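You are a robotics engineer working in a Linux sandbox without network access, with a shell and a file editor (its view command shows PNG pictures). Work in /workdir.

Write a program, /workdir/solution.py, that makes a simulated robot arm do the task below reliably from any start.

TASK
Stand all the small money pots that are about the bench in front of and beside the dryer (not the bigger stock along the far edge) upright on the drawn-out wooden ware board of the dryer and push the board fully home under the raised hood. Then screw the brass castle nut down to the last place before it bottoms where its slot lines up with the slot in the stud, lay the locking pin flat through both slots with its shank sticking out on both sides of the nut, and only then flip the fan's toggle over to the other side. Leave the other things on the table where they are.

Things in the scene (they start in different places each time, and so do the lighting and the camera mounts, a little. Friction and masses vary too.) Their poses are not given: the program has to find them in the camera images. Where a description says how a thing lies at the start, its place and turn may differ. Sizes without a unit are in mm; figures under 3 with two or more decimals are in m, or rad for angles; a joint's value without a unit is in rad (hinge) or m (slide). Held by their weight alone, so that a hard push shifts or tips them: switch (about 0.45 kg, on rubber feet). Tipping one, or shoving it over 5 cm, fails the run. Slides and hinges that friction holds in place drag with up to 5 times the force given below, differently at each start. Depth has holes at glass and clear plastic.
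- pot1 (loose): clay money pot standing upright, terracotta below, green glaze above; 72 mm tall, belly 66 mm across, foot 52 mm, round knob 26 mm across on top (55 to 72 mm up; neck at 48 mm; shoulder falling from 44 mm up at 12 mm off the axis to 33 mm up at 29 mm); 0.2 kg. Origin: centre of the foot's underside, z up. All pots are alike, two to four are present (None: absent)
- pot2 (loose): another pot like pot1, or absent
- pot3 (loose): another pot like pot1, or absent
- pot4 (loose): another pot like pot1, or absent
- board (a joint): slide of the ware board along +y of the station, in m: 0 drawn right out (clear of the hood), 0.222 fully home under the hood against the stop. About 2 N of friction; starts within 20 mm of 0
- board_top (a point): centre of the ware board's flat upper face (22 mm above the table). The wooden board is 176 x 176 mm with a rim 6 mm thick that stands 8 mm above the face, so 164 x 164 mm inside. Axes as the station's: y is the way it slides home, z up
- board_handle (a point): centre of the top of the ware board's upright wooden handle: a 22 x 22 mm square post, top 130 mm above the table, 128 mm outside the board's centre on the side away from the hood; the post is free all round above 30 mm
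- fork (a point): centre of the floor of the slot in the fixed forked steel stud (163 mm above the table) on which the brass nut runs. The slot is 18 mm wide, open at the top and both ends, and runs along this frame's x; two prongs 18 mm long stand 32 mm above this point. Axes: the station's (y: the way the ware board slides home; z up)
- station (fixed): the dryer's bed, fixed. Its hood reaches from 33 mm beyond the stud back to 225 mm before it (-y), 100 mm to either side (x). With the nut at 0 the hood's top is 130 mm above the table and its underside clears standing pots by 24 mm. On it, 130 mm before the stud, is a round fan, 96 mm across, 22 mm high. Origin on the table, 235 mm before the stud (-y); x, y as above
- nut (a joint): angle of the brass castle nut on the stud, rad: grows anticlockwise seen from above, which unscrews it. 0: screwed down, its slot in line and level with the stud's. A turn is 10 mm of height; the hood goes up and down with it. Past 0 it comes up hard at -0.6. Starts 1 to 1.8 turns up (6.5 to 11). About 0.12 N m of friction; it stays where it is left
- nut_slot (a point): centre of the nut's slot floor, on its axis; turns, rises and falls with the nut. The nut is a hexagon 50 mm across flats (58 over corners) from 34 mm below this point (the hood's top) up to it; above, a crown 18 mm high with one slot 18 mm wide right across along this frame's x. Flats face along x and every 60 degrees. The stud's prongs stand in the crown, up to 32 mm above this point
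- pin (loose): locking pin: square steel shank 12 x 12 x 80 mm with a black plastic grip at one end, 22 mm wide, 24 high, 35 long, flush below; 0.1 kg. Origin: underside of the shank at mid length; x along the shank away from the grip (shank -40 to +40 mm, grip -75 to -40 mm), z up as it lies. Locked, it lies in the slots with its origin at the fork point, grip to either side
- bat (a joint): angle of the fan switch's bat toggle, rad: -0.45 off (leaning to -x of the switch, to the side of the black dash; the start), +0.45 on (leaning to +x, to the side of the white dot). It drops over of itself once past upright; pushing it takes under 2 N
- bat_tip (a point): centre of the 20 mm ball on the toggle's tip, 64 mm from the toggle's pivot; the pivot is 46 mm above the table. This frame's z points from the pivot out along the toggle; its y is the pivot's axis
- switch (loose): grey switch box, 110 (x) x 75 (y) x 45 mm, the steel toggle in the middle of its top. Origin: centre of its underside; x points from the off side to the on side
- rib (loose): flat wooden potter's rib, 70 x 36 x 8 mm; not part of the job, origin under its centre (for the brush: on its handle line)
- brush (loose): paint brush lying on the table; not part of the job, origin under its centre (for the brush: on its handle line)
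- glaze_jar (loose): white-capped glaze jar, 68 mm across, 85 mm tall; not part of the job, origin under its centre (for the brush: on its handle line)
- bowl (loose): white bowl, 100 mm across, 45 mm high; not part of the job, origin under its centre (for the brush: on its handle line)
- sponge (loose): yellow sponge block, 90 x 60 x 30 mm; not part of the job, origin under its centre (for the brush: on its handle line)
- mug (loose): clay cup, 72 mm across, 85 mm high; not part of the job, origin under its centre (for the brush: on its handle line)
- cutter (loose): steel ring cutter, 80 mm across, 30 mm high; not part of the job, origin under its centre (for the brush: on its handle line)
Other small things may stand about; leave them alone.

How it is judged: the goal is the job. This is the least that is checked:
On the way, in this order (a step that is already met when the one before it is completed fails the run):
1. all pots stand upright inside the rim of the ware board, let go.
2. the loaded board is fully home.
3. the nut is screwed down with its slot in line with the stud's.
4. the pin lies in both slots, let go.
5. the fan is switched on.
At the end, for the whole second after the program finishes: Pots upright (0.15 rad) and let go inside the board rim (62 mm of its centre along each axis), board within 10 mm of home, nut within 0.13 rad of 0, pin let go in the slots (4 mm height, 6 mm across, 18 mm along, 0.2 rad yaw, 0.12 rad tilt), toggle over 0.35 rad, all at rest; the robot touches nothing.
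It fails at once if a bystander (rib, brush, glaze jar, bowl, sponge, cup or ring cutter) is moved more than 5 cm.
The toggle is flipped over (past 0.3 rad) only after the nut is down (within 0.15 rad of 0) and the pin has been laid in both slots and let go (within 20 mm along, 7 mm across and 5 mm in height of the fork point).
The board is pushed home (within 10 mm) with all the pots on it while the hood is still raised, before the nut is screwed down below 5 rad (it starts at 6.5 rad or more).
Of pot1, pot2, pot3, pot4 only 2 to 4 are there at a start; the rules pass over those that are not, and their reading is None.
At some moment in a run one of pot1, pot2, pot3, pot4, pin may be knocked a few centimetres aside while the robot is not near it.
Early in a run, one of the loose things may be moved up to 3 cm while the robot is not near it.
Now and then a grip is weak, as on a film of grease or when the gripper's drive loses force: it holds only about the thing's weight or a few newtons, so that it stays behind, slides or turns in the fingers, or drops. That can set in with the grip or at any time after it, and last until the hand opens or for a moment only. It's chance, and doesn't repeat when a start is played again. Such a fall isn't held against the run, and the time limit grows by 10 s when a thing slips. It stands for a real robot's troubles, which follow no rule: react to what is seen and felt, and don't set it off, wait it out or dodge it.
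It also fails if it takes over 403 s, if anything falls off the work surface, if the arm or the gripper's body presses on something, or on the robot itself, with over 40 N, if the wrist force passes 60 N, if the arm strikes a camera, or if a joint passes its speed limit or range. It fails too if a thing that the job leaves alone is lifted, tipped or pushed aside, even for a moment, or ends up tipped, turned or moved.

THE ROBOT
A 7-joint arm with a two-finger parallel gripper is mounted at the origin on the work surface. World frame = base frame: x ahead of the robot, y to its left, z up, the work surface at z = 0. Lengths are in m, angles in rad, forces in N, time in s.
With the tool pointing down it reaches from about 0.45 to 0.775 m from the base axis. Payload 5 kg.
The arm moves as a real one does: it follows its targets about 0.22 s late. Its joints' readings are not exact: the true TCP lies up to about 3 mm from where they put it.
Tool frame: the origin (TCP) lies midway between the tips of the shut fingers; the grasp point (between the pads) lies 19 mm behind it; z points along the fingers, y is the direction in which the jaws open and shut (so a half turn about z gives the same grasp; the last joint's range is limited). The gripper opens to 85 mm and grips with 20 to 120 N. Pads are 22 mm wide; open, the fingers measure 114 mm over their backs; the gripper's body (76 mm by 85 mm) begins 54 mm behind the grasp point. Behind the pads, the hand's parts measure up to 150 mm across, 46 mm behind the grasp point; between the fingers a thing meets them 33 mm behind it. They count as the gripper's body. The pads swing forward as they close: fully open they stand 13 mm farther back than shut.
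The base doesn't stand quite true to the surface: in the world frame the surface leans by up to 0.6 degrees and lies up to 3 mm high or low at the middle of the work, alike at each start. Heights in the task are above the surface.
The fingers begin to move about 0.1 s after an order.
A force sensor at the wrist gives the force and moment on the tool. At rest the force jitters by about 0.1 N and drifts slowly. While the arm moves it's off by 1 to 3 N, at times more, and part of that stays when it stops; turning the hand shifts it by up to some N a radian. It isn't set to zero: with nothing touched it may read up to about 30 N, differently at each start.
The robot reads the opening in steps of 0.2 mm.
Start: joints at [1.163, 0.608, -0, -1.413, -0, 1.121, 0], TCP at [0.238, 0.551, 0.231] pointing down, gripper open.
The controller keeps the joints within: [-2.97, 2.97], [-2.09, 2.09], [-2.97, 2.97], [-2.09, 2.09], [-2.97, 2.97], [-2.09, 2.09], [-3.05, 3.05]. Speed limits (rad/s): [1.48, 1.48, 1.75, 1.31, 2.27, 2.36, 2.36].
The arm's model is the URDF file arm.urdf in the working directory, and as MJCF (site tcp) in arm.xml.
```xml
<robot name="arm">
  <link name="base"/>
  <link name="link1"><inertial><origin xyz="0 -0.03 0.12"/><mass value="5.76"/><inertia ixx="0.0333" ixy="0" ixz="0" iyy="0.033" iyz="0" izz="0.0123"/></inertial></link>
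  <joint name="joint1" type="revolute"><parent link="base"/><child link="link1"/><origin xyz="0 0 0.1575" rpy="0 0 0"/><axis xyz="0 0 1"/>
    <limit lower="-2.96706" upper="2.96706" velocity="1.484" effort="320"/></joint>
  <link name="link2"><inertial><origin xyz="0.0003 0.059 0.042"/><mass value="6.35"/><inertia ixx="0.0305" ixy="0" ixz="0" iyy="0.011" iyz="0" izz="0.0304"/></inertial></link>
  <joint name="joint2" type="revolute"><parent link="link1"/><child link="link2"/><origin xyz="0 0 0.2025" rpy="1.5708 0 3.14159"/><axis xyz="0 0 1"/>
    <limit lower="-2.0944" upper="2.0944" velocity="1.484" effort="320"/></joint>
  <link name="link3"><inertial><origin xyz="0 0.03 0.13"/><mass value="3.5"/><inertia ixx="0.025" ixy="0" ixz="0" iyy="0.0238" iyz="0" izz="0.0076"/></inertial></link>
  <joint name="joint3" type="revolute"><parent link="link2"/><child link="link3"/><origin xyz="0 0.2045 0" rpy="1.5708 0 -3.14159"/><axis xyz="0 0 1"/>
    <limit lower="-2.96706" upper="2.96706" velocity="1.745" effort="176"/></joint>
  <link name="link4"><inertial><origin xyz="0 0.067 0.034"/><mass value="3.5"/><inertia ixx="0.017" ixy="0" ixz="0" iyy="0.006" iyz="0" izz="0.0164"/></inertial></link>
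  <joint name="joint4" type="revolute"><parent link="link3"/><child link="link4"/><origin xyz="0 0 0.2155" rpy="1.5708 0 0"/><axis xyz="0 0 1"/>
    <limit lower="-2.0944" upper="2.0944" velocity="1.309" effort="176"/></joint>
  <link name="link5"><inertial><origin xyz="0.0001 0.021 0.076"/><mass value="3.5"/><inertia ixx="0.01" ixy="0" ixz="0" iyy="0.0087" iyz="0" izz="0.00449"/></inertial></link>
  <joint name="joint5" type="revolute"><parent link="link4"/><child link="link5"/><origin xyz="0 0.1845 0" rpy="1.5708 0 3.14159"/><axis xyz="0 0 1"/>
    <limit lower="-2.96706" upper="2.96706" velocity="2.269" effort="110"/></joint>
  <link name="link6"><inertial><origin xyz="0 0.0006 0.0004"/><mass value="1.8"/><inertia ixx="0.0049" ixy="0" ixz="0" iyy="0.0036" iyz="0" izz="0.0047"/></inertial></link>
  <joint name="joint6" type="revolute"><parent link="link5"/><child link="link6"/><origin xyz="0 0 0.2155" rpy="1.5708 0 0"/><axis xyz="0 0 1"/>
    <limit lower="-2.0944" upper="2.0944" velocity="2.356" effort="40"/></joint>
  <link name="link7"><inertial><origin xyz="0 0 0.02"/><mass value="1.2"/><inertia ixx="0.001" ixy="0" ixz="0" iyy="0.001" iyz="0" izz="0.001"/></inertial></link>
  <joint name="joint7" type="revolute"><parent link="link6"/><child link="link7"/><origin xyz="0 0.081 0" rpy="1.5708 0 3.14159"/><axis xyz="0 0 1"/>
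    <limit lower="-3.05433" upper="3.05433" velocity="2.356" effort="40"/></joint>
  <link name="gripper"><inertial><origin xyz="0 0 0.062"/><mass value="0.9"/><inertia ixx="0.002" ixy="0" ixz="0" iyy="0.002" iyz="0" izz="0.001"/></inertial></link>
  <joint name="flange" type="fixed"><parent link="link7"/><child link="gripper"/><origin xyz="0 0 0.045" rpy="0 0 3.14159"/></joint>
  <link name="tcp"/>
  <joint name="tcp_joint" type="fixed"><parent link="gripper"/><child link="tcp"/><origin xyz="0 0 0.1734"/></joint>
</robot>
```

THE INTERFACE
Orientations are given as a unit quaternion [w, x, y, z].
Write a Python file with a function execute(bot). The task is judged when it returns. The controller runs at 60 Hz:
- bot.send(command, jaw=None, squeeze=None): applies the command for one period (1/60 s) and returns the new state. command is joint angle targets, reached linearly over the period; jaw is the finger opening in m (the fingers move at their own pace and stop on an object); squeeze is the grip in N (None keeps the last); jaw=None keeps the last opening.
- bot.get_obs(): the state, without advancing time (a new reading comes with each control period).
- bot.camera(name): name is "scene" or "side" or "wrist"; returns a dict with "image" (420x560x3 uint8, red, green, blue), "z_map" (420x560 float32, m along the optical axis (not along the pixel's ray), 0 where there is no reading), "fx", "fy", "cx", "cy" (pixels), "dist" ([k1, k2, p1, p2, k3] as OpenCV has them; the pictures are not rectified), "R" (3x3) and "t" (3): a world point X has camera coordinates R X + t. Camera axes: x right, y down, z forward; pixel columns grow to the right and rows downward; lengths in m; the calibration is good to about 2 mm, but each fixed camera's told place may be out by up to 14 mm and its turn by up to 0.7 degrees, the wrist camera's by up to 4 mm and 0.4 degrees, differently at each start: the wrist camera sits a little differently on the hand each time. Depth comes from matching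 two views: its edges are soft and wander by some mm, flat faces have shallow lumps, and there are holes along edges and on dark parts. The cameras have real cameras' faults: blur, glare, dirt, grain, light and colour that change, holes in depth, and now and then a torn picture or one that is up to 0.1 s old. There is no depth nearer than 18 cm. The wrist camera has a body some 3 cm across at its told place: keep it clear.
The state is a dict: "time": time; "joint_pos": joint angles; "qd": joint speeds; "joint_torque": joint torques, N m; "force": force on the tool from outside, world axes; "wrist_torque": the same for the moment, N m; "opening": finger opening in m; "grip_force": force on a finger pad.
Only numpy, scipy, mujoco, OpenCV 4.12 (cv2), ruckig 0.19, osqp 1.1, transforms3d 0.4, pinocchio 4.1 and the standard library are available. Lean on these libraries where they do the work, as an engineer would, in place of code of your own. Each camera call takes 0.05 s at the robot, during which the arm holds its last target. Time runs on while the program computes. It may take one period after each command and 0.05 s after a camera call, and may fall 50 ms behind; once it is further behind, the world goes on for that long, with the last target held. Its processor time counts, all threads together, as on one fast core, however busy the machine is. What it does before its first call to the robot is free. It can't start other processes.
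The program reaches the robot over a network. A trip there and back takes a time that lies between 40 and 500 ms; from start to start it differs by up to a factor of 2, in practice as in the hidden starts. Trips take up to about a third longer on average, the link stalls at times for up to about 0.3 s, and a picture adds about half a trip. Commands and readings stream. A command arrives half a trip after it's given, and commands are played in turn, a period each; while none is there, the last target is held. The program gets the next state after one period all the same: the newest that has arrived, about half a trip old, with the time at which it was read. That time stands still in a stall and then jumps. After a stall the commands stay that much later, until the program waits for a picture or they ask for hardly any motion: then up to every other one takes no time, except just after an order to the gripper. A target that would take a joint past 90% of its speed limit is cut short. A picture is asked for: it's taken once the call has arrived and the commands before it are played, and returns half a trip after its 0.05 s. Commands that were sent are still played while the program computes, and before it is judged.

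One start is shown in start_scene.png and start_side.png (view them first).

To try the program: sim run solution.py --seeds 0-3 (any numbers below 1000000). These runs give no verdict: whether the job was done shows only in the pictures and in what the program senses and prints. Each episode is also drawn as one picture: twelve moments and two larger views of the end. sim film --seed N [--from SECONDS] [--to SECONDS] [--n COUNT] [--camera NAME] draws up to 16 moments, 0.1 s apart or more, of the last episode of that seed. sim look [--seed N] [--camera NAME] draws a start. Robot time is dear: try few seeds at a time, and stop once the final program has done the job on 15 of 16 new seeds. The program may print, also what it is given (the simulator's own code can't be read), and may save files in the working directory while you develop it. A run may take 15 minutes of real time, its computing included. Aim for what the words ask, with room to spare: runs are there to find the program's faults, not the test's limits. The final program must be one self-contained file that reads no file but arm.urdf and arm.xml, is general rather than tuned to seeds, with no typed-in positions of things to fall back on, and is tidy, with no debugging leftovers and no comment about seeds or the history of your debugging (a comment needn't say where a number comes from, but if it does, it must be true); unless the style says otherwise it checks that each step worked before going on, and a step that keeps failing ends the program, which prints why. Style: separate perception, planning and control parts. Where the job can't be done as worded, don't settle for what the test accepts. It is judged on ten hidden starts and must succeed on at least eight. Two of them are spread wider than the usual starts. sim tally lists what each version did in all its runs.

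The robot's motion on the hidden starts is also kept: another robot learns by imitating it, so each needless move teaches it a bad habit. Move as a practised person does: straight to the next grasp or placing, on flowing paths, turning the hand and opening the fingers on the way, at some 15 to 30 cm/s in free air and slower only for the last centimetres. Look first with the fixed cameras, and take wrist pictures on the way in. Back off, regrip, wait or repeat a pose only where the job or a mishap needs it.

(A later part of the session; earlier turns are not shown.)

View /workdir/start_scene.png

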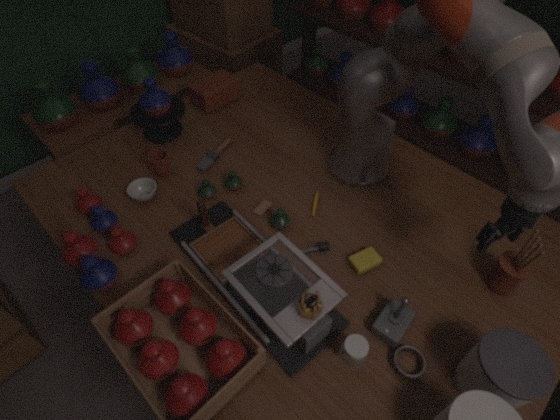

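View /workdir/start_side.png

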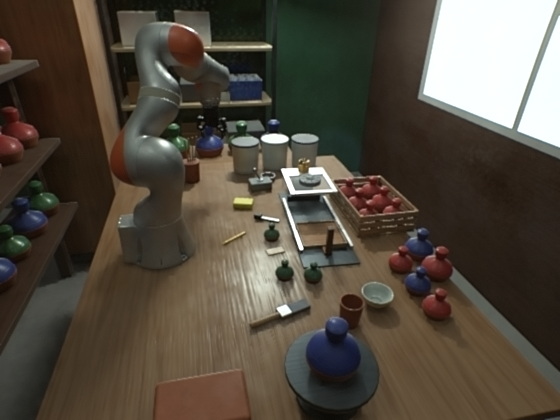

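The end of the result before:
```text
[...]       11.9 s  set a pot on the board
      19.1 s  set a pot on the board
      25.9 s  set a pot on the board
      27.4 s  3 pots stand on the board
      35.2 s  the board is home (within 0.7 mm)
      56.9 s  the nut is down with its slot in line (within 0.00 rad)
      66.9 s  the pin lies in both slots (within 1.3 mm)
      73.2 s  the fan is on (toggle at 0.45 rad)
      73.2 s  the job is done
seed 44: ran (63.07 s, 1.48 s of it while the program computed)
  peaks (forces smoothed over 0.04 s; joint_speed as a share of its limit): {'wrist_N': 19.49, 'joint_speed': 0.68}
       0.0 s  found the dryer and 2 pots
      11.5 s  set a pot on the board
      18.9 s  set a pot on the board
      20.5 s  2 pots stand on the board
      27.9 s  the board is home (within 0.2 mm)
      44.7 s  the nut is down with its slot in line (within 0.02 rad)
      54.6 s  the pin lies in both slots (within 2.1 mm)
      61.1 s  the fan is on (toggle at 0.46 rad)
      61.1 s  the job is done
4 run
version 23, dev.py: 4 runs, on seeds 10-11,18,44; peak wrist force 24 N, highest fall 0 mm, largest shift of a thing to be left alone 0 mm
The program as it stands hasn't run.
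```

```bash
cd /workdir && cat src/[0-4]_*.py > solution.py; awk 'length>120{print FNR": "$0}' solution.py; grep -n -i 'seed\|debug\|todo\|print(' solution.py; cat src/4_job.py | head -c 29000
```

```bash
cd /workdir && cat src/4_job.py | tail -c +29001; python3 - <<'E'
import ast,re
s=open('/workdir/solution.py').read();t=ast.parse(s)
names=set()
for n in ast.walk(t):
    if isinstance(n,(ast.FunctionDef,ast.ClassDef)): names.add(n.name)
    if isinstance(n,ast.Name) and isinstance(n.ctx,ast.Store): names.add(n.id)
    if isinstance(n,ast.alias): names.add(n.asname or n.name)
print([n for n in names if len(re.findall(r'\b'+n+r'\b',s))<2])
import builtins
args={a.arg for n in ast.walk(t) if isinstance(n,ast.arguments) for a in n.args+n.kwonlyargs+[x for x in (n.vararg,n.kwarg) if x]}
print({n.id for n in ast.walk(t) if isinstance(n,ast.Name)}-names-args-set(dir(builtins)))
meth={n.name for n in ast.walk(t) if isinstance(n,ast.FunctionDef)}|{n.attr for n in ast.walk(t) if isinstance(n,ast.Attribute) and isinstance(n.ctx,ast.Store)}|names
print({n.attr for n in ast.walk(t) if isinstance(n,ast.Attribute) and isinstance(n.value,ast.Name) and n.value.id in('self','arm','bench','watch')}-meth)
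print(len(re.findall(r'\n\n\n\n',s)))
E
```

```text
1532:        print(f"{self.arm.state['time']:6.1f} s  {text}")
2079:        print(f"Stopped: {reason}.")
# =============================================================================
# The job
# =============================================================================

POT_SQUEEZE = 20
FIRM_SQUEEZE = 70
NUT_SQUEEZE = 40
PIN_SQUEEZE = 40
NUT_JAW = 0.074
PIN_JAW = 0.044


class Job:
    def __init__(self, bot, kinematics):
        self.arm = Arm(bot, kinematics)
        self.bench = None
        self.pin_guesses = []
        self.switch = None
        self.fork = None            # pose of the floor of the stud's slot
        self.locked_pin = None      # pose at which the pin was last seen lying in the slots
        self.pots_due = 2           # at least so many pots must end up on the board
        self.in_sight = []          # pots measured from where the hand now is
        self.board_unseen = False   # a pot has been set down since the wrist camera last showed the board
        self.rise = 0.0             # how far the hand must go straight up before it moves on

    def run(self):
        self.survey()
        self.load_pots()
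        self.push_board()
        self.screw_nut()
        self.lock_nut()
        # Something may knock the pin out again while the hand is away, so it is checked before and after the toggle.
        self.look_at_switch()
        if self.lock_again_if_need_be():
            self.look_at_switch()
        self.flip_toggle()
        self.lock_again_if_need_be()
        self.say("the job is done")

    @property
    def dryer(self):
        return self.bench.dryer

    def say(self, text):
        print(f"{self.arm.state['time']:6.1f} s  {text}")

    def travel(self, goal, jaw):
        """Take the empty hand to a pose in free air, setting the fingers on the way."""
        body = np.vstack([hand_points(self.arm.jaw), hand_points(jaw)])
        path = self.bench.route(self.arm.pose, self.bench.lifted_clear(goal, body), body, rise=self.rise)
        self.arm.follow(path, leave=0.08 if self.rise else CRUISE, jaw=jaw, jaw_after=0.8 * self.rise)
        self.rise, self.in_sight = 0.0, []

    def descend(self, pose, straight, jaw=None, arrive=0.05):
        """Go from above a thing down to a pose at it; False if the hand met something on the way."""
        above = raised(pose, min(straight, max(self.arm.pose[2] - pose[2], 0.0)))
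        self.rise, self.in_sight = straight, []
        return self.arm.move(above, pose, jaw=jaw, arrive=arrive, stop=self.arm.force_change(12))

    def look(self, find, tries=3):
        """Take wrist pictures until `find` makes something of one; returns its result or None."""
        for attempt in range(tries):
            result = find(self.arm.wrist_view(0.25 if attempt == 0 else 0.05))
            if result is not None:
                return result
        return None

    # --- First look

    def survey(self):
        """Find everything roughly with the fixed cameras."""
        for _ in range(4):
            scene, side = self.arm.fixed_view("scene"), self.arm.fixed_view("side")
            if self.arm.mount is None:
                self.arm.wrist_view(0.0)
            dryer = find_dryer(scene) or find_dryer(side)
            if dryer is None:
                continue
            self.bench = Bench(dryer)
            self.pin_guesses = spot_pins(scene, dryer, least=-0.3)
            self.switch = find_switch(scene)
            self.spot_pots([scene, side])
            if self.bench.pots:
                self.bench.add_view(scene)
                self.say(f"found the dryer and {len(self.bench.pots)} pots")
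                return
        raise StepFailed("the fixed cameras do not show the dryer and its pots")

    def spot_pots(self, views):
        """Add the pots that the fixed cameras show about the bench."""
        for view in views:
            for pot in find_pots(view):
                known = self.bench.pots + ([] if self.switch is None else [self.switch])
                if not self.dryer.covers(pot[:3], 0.01) and all(apart(pot, other) > 0.06 for other in known):
                    self.bench.pots.append(make_pose([*pot[:2], 0.0]))

    # --- Pots

    def update_pots(self, view):
        """Bring the pots and the map up to date from a wrist view; returns the pots that it shows in full."""
        seen, glimpsed, kept = [], [], []
        for pot in find_pots(view):
            if in_plain_sight(view, belly(pot), POT_RADIUS):
                seen.append(pot)
            elif not any(is_loaded(p, self.dryer) and apart(p, belly(pot)) < 0.05 for p in self.bench.pots):
                glimpsed.append(make_pose(belly(pot) - [0, 0, 0.022], pitch=0.2 * (belly(pot)[2] > 0.035)))
        for pot in self.bench.pots:
            here = view.solid & view.around(belly(pot), 0.035)
            gone = view.area[here].sum() > 0.003 and np.ptp(np.percentile(view.height[here], [2, 98])) < 0.014
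            if not gone and all(apart(belly(pot), belly(other)) > 0.05 for other in seen + glimpsed):
                kept.append(pot)
        self.bench.pots = kept + glimpsed + seen
        self.bench.add_view(view)
        self.in_sight = seen
        return seen

    def shows_waiting_pots(self, view):
        self.update_pots(view)
        return waiting_pots(self.bench) or None

    def look_at_board(self, jaw, first=False):
        """Measure the dryer and the pots on its board from above."""
        before = self.dryer
        self.travel(make_pose(before.point(-0.035, before.board - 0.01, 0.235), before.yaw), jaw)

        def measure(view):
            dryer = fit_dryer(view, before)
            if dryer is None:
                return None
            if first:
                # What the fixed cameras got wrong about the dryer they got wrong about the rest too.
                error = (dryer.pose - before.pose) * [1, 1, 0, 0, 0, 0]
                self.bench.shift(error)
                self.pin_guesses = [pin + error for pin in self.pin_guesses]
                self.switch = None if self.switch is None else self.switch + error
            self.bench.dryer = dryer
            # Only pots that this view shows on the board count as being there.
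            self.bench.pots = [pot for pot in self.bench.pots if not is_loaded(pot, before)]
            return self.update_pots(view)

        if self.look(measure) is None:
            raise StepFailed("the wrist camera does not show the ware board")
        self.board_unseen = False

    def load_pots(self):
        self.look_at_board(JAW_OPEN if self.arm.mount is None else POT_JAW, first=True)
        searches = 0
        for _ in range(18):
            waiting = waiting_pots(self.bench)
            if waiting:
                # One that is in the way on the dryer comes first, then the nearest.
                self.load_pot(min(waiting, key=lambda pot: (not self.dryer.covers(pot[:3]), apart(pot, self.arm.pose))))
                continue
            self.look_at_board(0.0)
            if len(self.bench.pots) < 4 and not waiting_pots(self.bench):
                self.spot_pots([self.arm.fixed_view("scene"), self.arm.fixed_view("side")])
            if waiting_pots(self.bench):
                continue
            if len(self.bench.pots) >= self.pots_due:
                self.say(f"{len(self.bench.pots)} pots stand on the board")
                return
            searches += 1
            if searches > 2:
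                raise StepFailed("a pot is missing")
            if searches == 2:
                self.search(self.shows_waiting_pots)
        raise StepFailed("the pots keep failing to end up on the board")

    def search(self, find):
        """Look down from high up round the dryer until `find` makes something of a picture."""
        places = [self.dryer.point(x, y, 0.3) for x, y in
                  [(-0.2, 0.2), (-0.2, -0.1), (-0.2, -0.4), (-0.15, -0.65), (0.03, -0.6), (0.03, -0.3), (0.03, 0.1)]]
        while places:
            place = places.pop(int(np.argmin(apart(np.array(places), self.arm.pose))))
            pose = leaned(make_pose(place, np.arctan2(place[1], place[0])))
            if pose is not None:
                self.travel(pose, self.arm.jaw)
                result = self.look(find, 1)
                if result is not None:
                    return result
        return None

    def inspect_pot(self, guess):
        """Go above a pot and measure it; None if there is no pot about there that needs moving."""
        def nearest(pots):
            return cheapest((apart(belly(p), belly(guess)), p) for p in pots if apart(belly(p), belly(guess)) < 0.07)

        pot = guess if any(guess is p for p in self.in_sight) and apart(guess, self.arm.pose) < 0.07 else None
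        for height in (0.085, 0.16, 0.24):
            if pot is not None:
                break
            standing = make_pose(belly(guess) - [0, 0, 0.022])
            yaw = plan_knob_grasp(self.bench, standing, self.arm.pose[3], strict=False)[3]
            self.travel(viewpoint(knob(standing), yaw, height), POT_JAW)
            pot = self.look(lambda view: nearest(self.update_pots(view)), 1 if height < 0.1 else 2)
            guess = guess if nearest(self.bench.pots) is None else nearest(self.bench.pots)
        if pot is None:
            self.say("there is no pot where one was expected")
            self.bench.forget(guess)
            return None
        for _ in range(6):
            if pot_tilt(pot) < 0.1:
                break
            # A tipped pot may still be rolling or rocking.
            guess, pot = pot, self.look(lambda view: nearest(self.update_pots(view)), 2)
            if pot is None or np.linalg.norm(knob(pot) - knob(guess)) < 0.002:
                break
        return pot if any(pot is other for other in waiting_pots(self.bench)) else None

    def load_pot(self, guess):
        """Try to bring one pot to the board."""
        arm, bench = self.arm, self.bench
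        pot = self.inspect_pot(guess)
        if pot is None:
            return
        self.pots_due = max(self.pots_due, 1 + sum(is_loaded(p, self.dryer) for p in bench.pots if p is not pot))
        if pot_tilt(pot) > 0.45:
            self.stand_pot_up(pot)
            return
        grasp = plan_knob_grasp(bench, pot, arm.pose[3], turn_cost=3.0)
        if not self.descend(grasp, 0.05):
            return
        arm.start_closing(POT_SQUEEZE)
        # The far places are filled first, so that no pot has to pass over another.
        slots = free_slots(bench, without=pot)[:len(waiting_pots(bench))]
        if not slots:
            raise StepFailed("there is no room left on the board")
        if self.board_unseen and place_looks_taken(arm.fixed_view("scene"), self.dryer, slots[-1]):
            self.say("a pot has been knocked across the board")
            arm.release(POT_JAW)
            self.look_at_board(POT_JAW)
            return
        bench.forget(pot)
        bench.clear_away(to_world(pot, POT_POINTS))
        goal = plan_set_down(bench, grasp, pot, slots[-1] + [0, 0, 0.001])
        watch = self.carry_pot(grasp, pot, goal, POT_SQUEEZE, rise=0.035, drop=0.012, ease=0.024)
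        if not watch.lost:
            self.say("set a pot on the board")
            bench.pots.append(make_pose(slots[-1]))
            self.board_unseen = True
            if watch.slipped and waiting_pots(bench):
                self.look_at_board(POT_JAW)

    def carry_pot(self, grasp, pot, goal, squeeze, rise, drop, ease):
        """Carry the pot on which the fingers are closing to `goal` and let go; returns how the grip fared.

        It is carried low, so that a fall is short.  The hold is eased `ease` before the end: a pot
        that has slid down unnoticed then rides back up between the pads as it lands.
        """
        arm, bench = self.arm, self.bench
        hand, load = hand_points(KNOB_WIDTH), carried(grasp, pot, POT_POINTS)
        path = bench.route(grasp, goal, np.vstack([hand, load]), rise, drop, detours=True)
        watch = GripWatch(arm, KNOB_WIDTH, squeeze)

        def carry(path, stop):
            return arm.follow(path, leave=0.08, arrive=0.025, jaw=watch.light_hold, jaw_after=-ease, stop=stop)

        def slipping(state):
            # The first lift is always finished, or the fingers would shut on top of a pot that stayed behind.
            return (watch(state) or watch.slipped) and np.linalg.norm((arm.pose - grasp)[:3]) > 0.03

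        if not watch.lost and not carry(path, slipping):
            arm.hold(0.2)
            if not watch(arm.state):
                self.say("the pot has slid in the fingers")
                # Fingers that have narrowed are on the very top of the knob.
                goal = raised(goal, 0.014 * watch.narrowed(arm.state))
                if apart(arm.pose, goal) < 0.01:
                    carry(smooth_path([arm.pose, goal]), watch)
                else:
                    body = np.vstack([hand, load - [0, 0, KNOB_REACH + 0.003]])
                    carry(bench.route(arm.pose, goal, body, 0.0, 0.02, detours=True), watch)
        if watch.lost:
            self.say("the pot slipped from the fingers")
            arm.open(POT_JAW)
            self.find_fallen_pot(watch.lost_at)
        else:
            arm.release(POT_JAW)
        return watch

    def find_fallen_pot(self, place):
        """Look for a pot that was let go above a place, farther and farther afield."""
        known = len(self.bench.pots)

        def turned_up(view):
            self.update_pots(view)
            return True if len(self.bench.pots) > known else None

        self.rise = max(0.135 - self.arm.pose[2], 0.0)
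        for height in (0.16, 0.27):
            self.travel(viewpoint(np.r_[place[:2], 0.06], self.arm.pose[3], height), POT_JAW)
            if self.look(turned_up, 2):
                return
        self.spot_pots([self.arm.fixed_view("scene"), self.arm.fixed_view("side")])
        if len(self.bench.pots) <= known and not self.search(turned_up):
            raise StepFailed("a pot fell and cannot be found")

    def stand_pot_up(self, pot):
        arm, bench = self.arm, self.bench
        self.say("a pot has fallen over: standing it up")
        grasp, goal, stood = plan_righting(bench, arm.kinematics, arm.joints, arm.pose, pot)
        self.travel(raised(grasp, 0.07), POT_JAW)
        if not self.descend(grasp, 0.07):
            return
        arm.start_closing(FIRM_SQUEEZE)
        bench.forget(pot)
        bench.clear_away(to_world(pot, POT_POINTS))
        if not self.carry_pot(grasp, pot, goal, FIRM_SQUEEZE, rise=0.05, drop=0.02, ease=0.004).lost:
            arm.hold(0.4)
            bench.pots.append(stood)

    # --- Board

    def push_board(self):
        """Push the handle with the side of the shut fingers until the stop is felt."""
        arm, dryer = self.arm, self.dryer
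        yaw = nearest_yaw(dryer.pose, dryer.yaw + np.pi / 2)
        along = heading(yaw)

        def behind_handle(board):
            return make_pose(dryer.point(0, board - HANDLE_OFFSET - HANDLE_HALF - PAD_HALF, HANDLE_TOP - 0.024), yaw)

        if not arm.move(raised(behind_handle(dryer.board - 0.02), 0.06), behind_handle(dryer.board - 0.008),
                        arrive=0.06, stop=arm.force_change(15)):
            raise StepFailed("the fingers met something behind the board's handle")
        blocked = arm.force_change(34)
        for _ in range(3):
            if arm.move(behind_handle(BOARD_HOME - 0.002), speed=0.16, leave=0.03, arrive=0.02, stop=blocked):
                drag = arm.force() @ along
                arm.move(behind_handle(BOARD_HOME + 0.007), speed=0.0025, stop=lambda _: arm.force() @ along < drag - 5)
            short = (behind_handle(BOARD_HOME)[:3] - arm.tcp()) @ along
            arm.move(arm.pose - np.r_[0.006 * along, 0, 0, 0])
            if abs(short) < 0.005:
                self.bench.dryer, self.bench.pots, self.rise = replace(dryer, board=BOARD_HOME), [], 0.04
                self.say(f"the board is home (within {1000 * abs(short):.1f} mm)")
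                return
        raise StepFailed("the board does not go home")

    # --- Nut

    def look_at_nut(self, yaw, jaw):
        """Measure the nut from above; returns its angle."""
        self.travel(make_pose(self.dryer.point(0, 0, 0.26) - 0.015 * heading(yaw), yaw), jaw)
        found = self.look(lambda view: find_nut(view, self.dryer), 4)
        if found is None:
            raise StepFailed("the wrist camera does not show the nut")
        centre, angle = found
        # Once the axis has been felt, that is better than any picture of it.
        axis = centre[:2] if self.fork is None else self.fork[:2]
        self.fork = make_pose([*axis, centre[2] - angle * NUT_LEAD], self.dryer.yaw)
        self.bench.dryer = replace(self.dryer, pose=np.r_[centre[:2], self.dryer.pose[2:]], lift=angle * NUT_LEAD)
        return angle

    def turn_nut(self, angle):
        """Turn the nut from `angle` to 0, giving up as soon as a stroke does not go as planned."""
        arm = self.arm

        def on_flats(yaw, nut_angle):
            return make_pose(self.fork[:3] + [0, 0, nut_angle * NUT_LEAD - 0.014], yaw)

        for stroke, (yaw, turn) in enumerate(plan_strokes(self.dryer, angle, arm.pose[3])):
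            grip = on_flats(yaw, angle)
            if not (arm.move(grip) if stroke else self.descend(grip, 0.06)):
                return
            arm.hold(0.05)
            strained, twist = arm.force_change(42), arm.state["wrist_torque"][2]
            arm.start_closing(NUT_SQUEEZE)
            width = arm.grip_width()
            follower = AxisFollower(arm.kinematics, grip)

            def stop(state):
                riding_up = state["opening"] > width + 0.002
                return riding_up or strained(state) or abs(state["wrist_torque"][2] - twist) > 1.8

            angle += turn
            turned = abs(width - NUT_FLATS) < 0.003 and arm.move(on_flats(yaw + turn, angle), steer=follower, stop=stop)
            arm.release(NUT_JAW)
            if not turned:
                self.say("the fingers slipped on the nut")
                return
            self.fork[:2] += follower.circle[:2]

    def screw_nut(self):
        outward = np.arctan2(self.dryer.pose[1], self.dryer.pose[0])
        angle = self.look_at_nut(outward + 2.2, NUT_JAW)
        for _ in range(6):
            self.turn_nut(angle)
            angle = self.look_at_nut(self.dryer.yaw, NUT_JAW)
            if abs(angle) < 0.07:
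                self.say(f"the nut is down with its slot in line (within {abs(angle):.2f} rad)")
                return
            self.say(f"the nut is still {angle:.2f} rad out")
        raise StepFailed("the nut does not come into line")

    # --- Pin

    def inspect_pin(self, guess, attitudes):
        """Go above the pin and measure it; returns its pose and the view, or None."""
        def best(view):
            self.bench.add_view(view)
            found = find_pins(view, self.dryer, attitudes) or find_pins(view, self.dryer, PIN_ANY_WAY)
            return (found[0][1], view) if found else None

        for _ in range(3):
            self.travel(viewpoint(to_world(guess, PIN_GRIP), guess[3], 0.12), PIN_JAW)
            found = self.look(best, 2)
            if found is None:
                self.travel(viewpoint(to_world(guess, PIN_GRIP), guess[3], 0.25), PIN_JAW)
                found = self.look(best, 2)
                if found is None:
                    return None
            pin = found[0]
            if in_plain_sight(found[1], to_world(pin, PIN_GRIP), 0.03) and abs(wrap(pin[3] - self.arm.pose[3])) < 1:
                break
            guess = pin
        return found

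    def find_pin(self, attitudes):
        """Try the places where the pin is thought to be, then the fixed camera again, then a search."""
        for stage in range(3):
            if stage == 1:
                self.pin_guesses = spot_pins(self.arm.fixed_view("scene"), self.dryer)
            if stage == 2:
                found = self.search(lambda view: find_pins(view, self.dryer, PIN_ANY_WAY) or None)
                self.pin_guesses = [found[0][1]] if found else []
            while self.pin_guesses:
                found = self.inspect_pin(self.pin_guesses.pop(0), attitudes)
                if found is not None:
                    return found
        raise StepFailed("the pin cannot be found")

    def lock_again_if_need_be(self):
        """See from afar whether the pin is still in the slots, and put it back if not; True if the hand had to go."""
        for _ in range(2):
            view = self.arm.fixed_view("scene")
            if pin_looks_locked(view, self.dryer, self.locked_pin):
                return False
        self.say("the pin is no longer seen in the slots")
        self.pin_guesses = spot_pins(view, self.dryer, least=0.0)[:1] + [self.locked_pin]
        self.lock_nut(untouched=False)
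        return True

    def lock_nut(self, untouched=True):
        for attempt in range(8):
            pin, view = self.find_pin(PIN_UPRIGHT if untouched and not attempt else PIN_ANY_WAY)
            if self.accept_pin(pin):
                return
            self.bench.clear_away(to_world(pin, PIN_POINTS))
            grasp = plan_pin_grasp(self.bench, pin, neighbours(view, pin, self.dryer))
            self.pin_guesses = [pin]
            if not self.descend(grasp.pose, 0.06, grasp.jaw, arrive=0.04):
                continue
            self.arm.start_closing(PIN_SQUEEZE)
            if not grasp.on_grip:
                self.say("the pin's grip is hemmed in: moving the pin by its shank")
                self.move_pin_clear(grasp)
            elif abs(wrap(pin[5])) > 0.7:
                self.say("the pin has fallen over: rolling it upright")
                self.roll_pin(grasp)
            elif self.lay_pin(grasp):
                return
        raise StepFailed("the pin does not stay in the slots")

    def pin_path(self, grasp, goal, rise, drop=0.0):
        body = np.vstack([hand_points(grasp.width), carried(grasp.pose, grasp.pin, PIN_POINTS)])
        return self.bench.route(grasp.pose, goal, body, rise=rise, drop=drop)

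    def pin_fell(self, watch):
        self.say("the pin slipped from the fingers")
        top = self.bench.terrain()
        self.pin_guesses = [make_pose([*watch.lost_at[:2], top.top[top.cells(watch.lost_at)]], self.arm.pose[3])]
        self.pin_guesses[0][:3] += 0.03 * heading(self.arm.pose[3])
        self.rise = 0.02

    def let_go_of_pin(self, watch, jaw, expected):
        self.arm.release(jaw)
        self.pin_guesses = [expected]
        if watch.lost:
            self.pin_fell(watch)

    def move_pin_clear(self, grasp):
        """Move a pin that is held by its shank to where there is room for the fingers round its grip."""
        goal, pin = plan_pin_clearing(self.bench, grasp)
        path = self.pin_path(grasp, goal, 0.035, 0.035)
        watch = GripWatch(self.arm, grasp.width, PIN_SQUEEZE)
        if not watch.lost:
            self.arm.follow(path, leave=0.06, arrive=0.025, jaw=watch.light_hold, jaw_after=-0.012, stop=watch)
        self.let_go_of_pin(watch, grasp.jaw, pin)

    def roll_pin(self, grasp):
        """Stand a fallen-over pin on an edge and let it drop onto its next face."""
        arm = self.arm
        goal, landing = plan_pin_roll(self.bench, arm.kinematics, arm.joints, grasp)
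        path = self.pin_path(grasp, raised(goal, 0.002), 0.035, 0.035)
        watch = GripWatch(arm, grasp.width, PIN_SQUEEZE)
        if not watch.lost and arm.follow(path, leave=0.06, arrive=0.025, stop=watch):
            arm.feel_down(raised(goal, -0.008), watch)
        self.let_go_of_pin(watch, grasp.width + PIN_ROLL_GAP, landing)
        if not watch.lost:
            # The lower finger is drawn out from under the grip, and the upper one tips it over.
            away = rotation(goal)[:, 2] * [1, 1, 0.1]
            arm.move(arm.pose + np.r_[0.04 * away, 0, 0, 0], speed=0.06, stop=arm.force_change(15))
            self.rise = 0.02

    def lay_pin(self, grasp):
        """Carry the gripped pin to the nut and lay it in the slots; returns whether it is seen to lie there."""
        arm = self.arm
        # The grip may be to either side; the side that needs less turn is taken.
        target = self.fork + [0, 0, 0.001, np.pi * (np.cos(grasp.pose[3] - self.fork[3]) < -0.3), 0, 0]
        laid = moved_with(grasp.pose, grasp.pin, target)
        laid[3] = nearest_yaw(laid, laid[3])
        path = self.pin_path(grasp, raised(laid, 0.075), 0.06)
        watch = GripWatch(arm, grasp.width, PIN_SQUEEZE)
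        if not watch.lost and arm.follow(path, leave=0.08, stop=watch):
            level = self.look(lambda view: pin_held_level(view, raised(target, 0.075)) or None, 2)
            if not watch(arm.state) and level:
                arm.move(laid, speed=0.15, arrive=0.02, stop=either(watch, arm.force_change(20)))
            elif not watch.lost:
                self.say("the pin has turned in the fingers: laying it down again")
                self.lay_pin_back(grasp, watch)
                return False
        self.let_go_of_pin(watch, PIN_JAW if arm.pose[2] > 0.05 else grasp.jaw, target)
        if watch.lost:
            return False
        self.rise = 0.05
        self.travel(make_pose(target[:3] + [0, 0, 0.1] - 0.065 * heading(laid[3]), laid[3]), PIN_JAW)
        pin = self.look(lambda view: pin_in_slot(view, target), 2)
        self.pin_guesses = [target if pin is None else pin]
        if pin is not None and self.accept_pin(pin):
            return True
        self.say("the pin does not lie in the slots")
        return False

    def accept_pin(self, pin):
        """Whether the pin, seen at this pose, locks the nut."""
        if not is_locked(pin, self.fork):
            return False
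        self.locked_pin = pin
        self.say(f"the pin lies in both slots (within {1000 * np.linalg.norm((pin - self.fork)[:3]):.1f} mm)")
        return True

    def lay_pin_back(self, grasp, watch):
        """Put a pin that hangs from the fingers back where it lay: tip first, then over in an arc about the tip."""
        arm, arc = self.arm, plan_pin_arc(grasp)
        body = np.vstack([hand_points(grasp.width), ring(0.012, -0.1, 8)])
        if arm.follow(self.bench.route(arm.pose, self.bench.lifted_clear(arc[0], body), body), stop=watch):
            arm.move(*arc, speed=0.08, arrive=0.03, jaw=watch.light_hold, stop=either(watch, arm.force_change(28)))
        self.let_go_of_pin(watch, grasp.jaw, grasp.pin)
        self.rise = 0.04

    # --- Switch

    def look_at_switch(self):
        found = None
        if self.switch is not None:
            self.travel(above_toggle(self.switch, -0.05, 0.21), 0.0)
            found = self.look(find_switch)
        self.switch = self.search(find_switch) if found is None else found
        if self.switch is None:
            raise StepFailed("the switch cannot be found")

    def flip_toggle(self):
        """Push the toggle's ball over with the side of the shut fingers."""
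        angle = -BAT_THROW
        for attempt in range(3):
            # The fingertips pass well below the ball before they push: from above they would jam the toggle.
            start = at_toggle(self.switch, angle, depth=0.016, gap=0.012)
            if apart(self.arm.pose, start) > 0.06 or self.arm.jaw > 0:
                self.travel(raised(start, 0.08), 0.0)
            if self.descend(start, 0.05, arrive=0.08):
                # Friction can hold the toggle just past upright, so it is followed nearly to its stop.
                end = at_toggle(self.switch, 0.41 + 0.025 * attempt, depth=0.009)
                self.arm.move(end, speed=0.1, leave=0.04, arrive=0.015, stop=self.arm.force_change(10))
            self.arm.move(above_toggle(self.switch, -0.03, 0.19), leave=0.08)
            self.rise = 0.0
            ball = self.look(lambda view: find_ball(view, self.switch))
            if ball is None:
                raise StepFailed("the wrist camera does not show the toggle")
            angle = np.arcsin(np.clip(to_local(self.switch, ball)[0] / BAT_LENGTH, -1, 1))
            if angle > 0.38:
                self.say(f"the fan is on (toggle at {angle:.2f} rad)")
                return
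            self.say("the toggle has not gone over")
        raise StepFailed("the toggle does not go over")


def execute(bot):
    job = Job(bot, Kinematics())
    try:
        job.run()
    except StepFailed as reason:
        print(f"Stopped: {reason}.")
```

```text
['execute']
{'reason'}
set()
0
```

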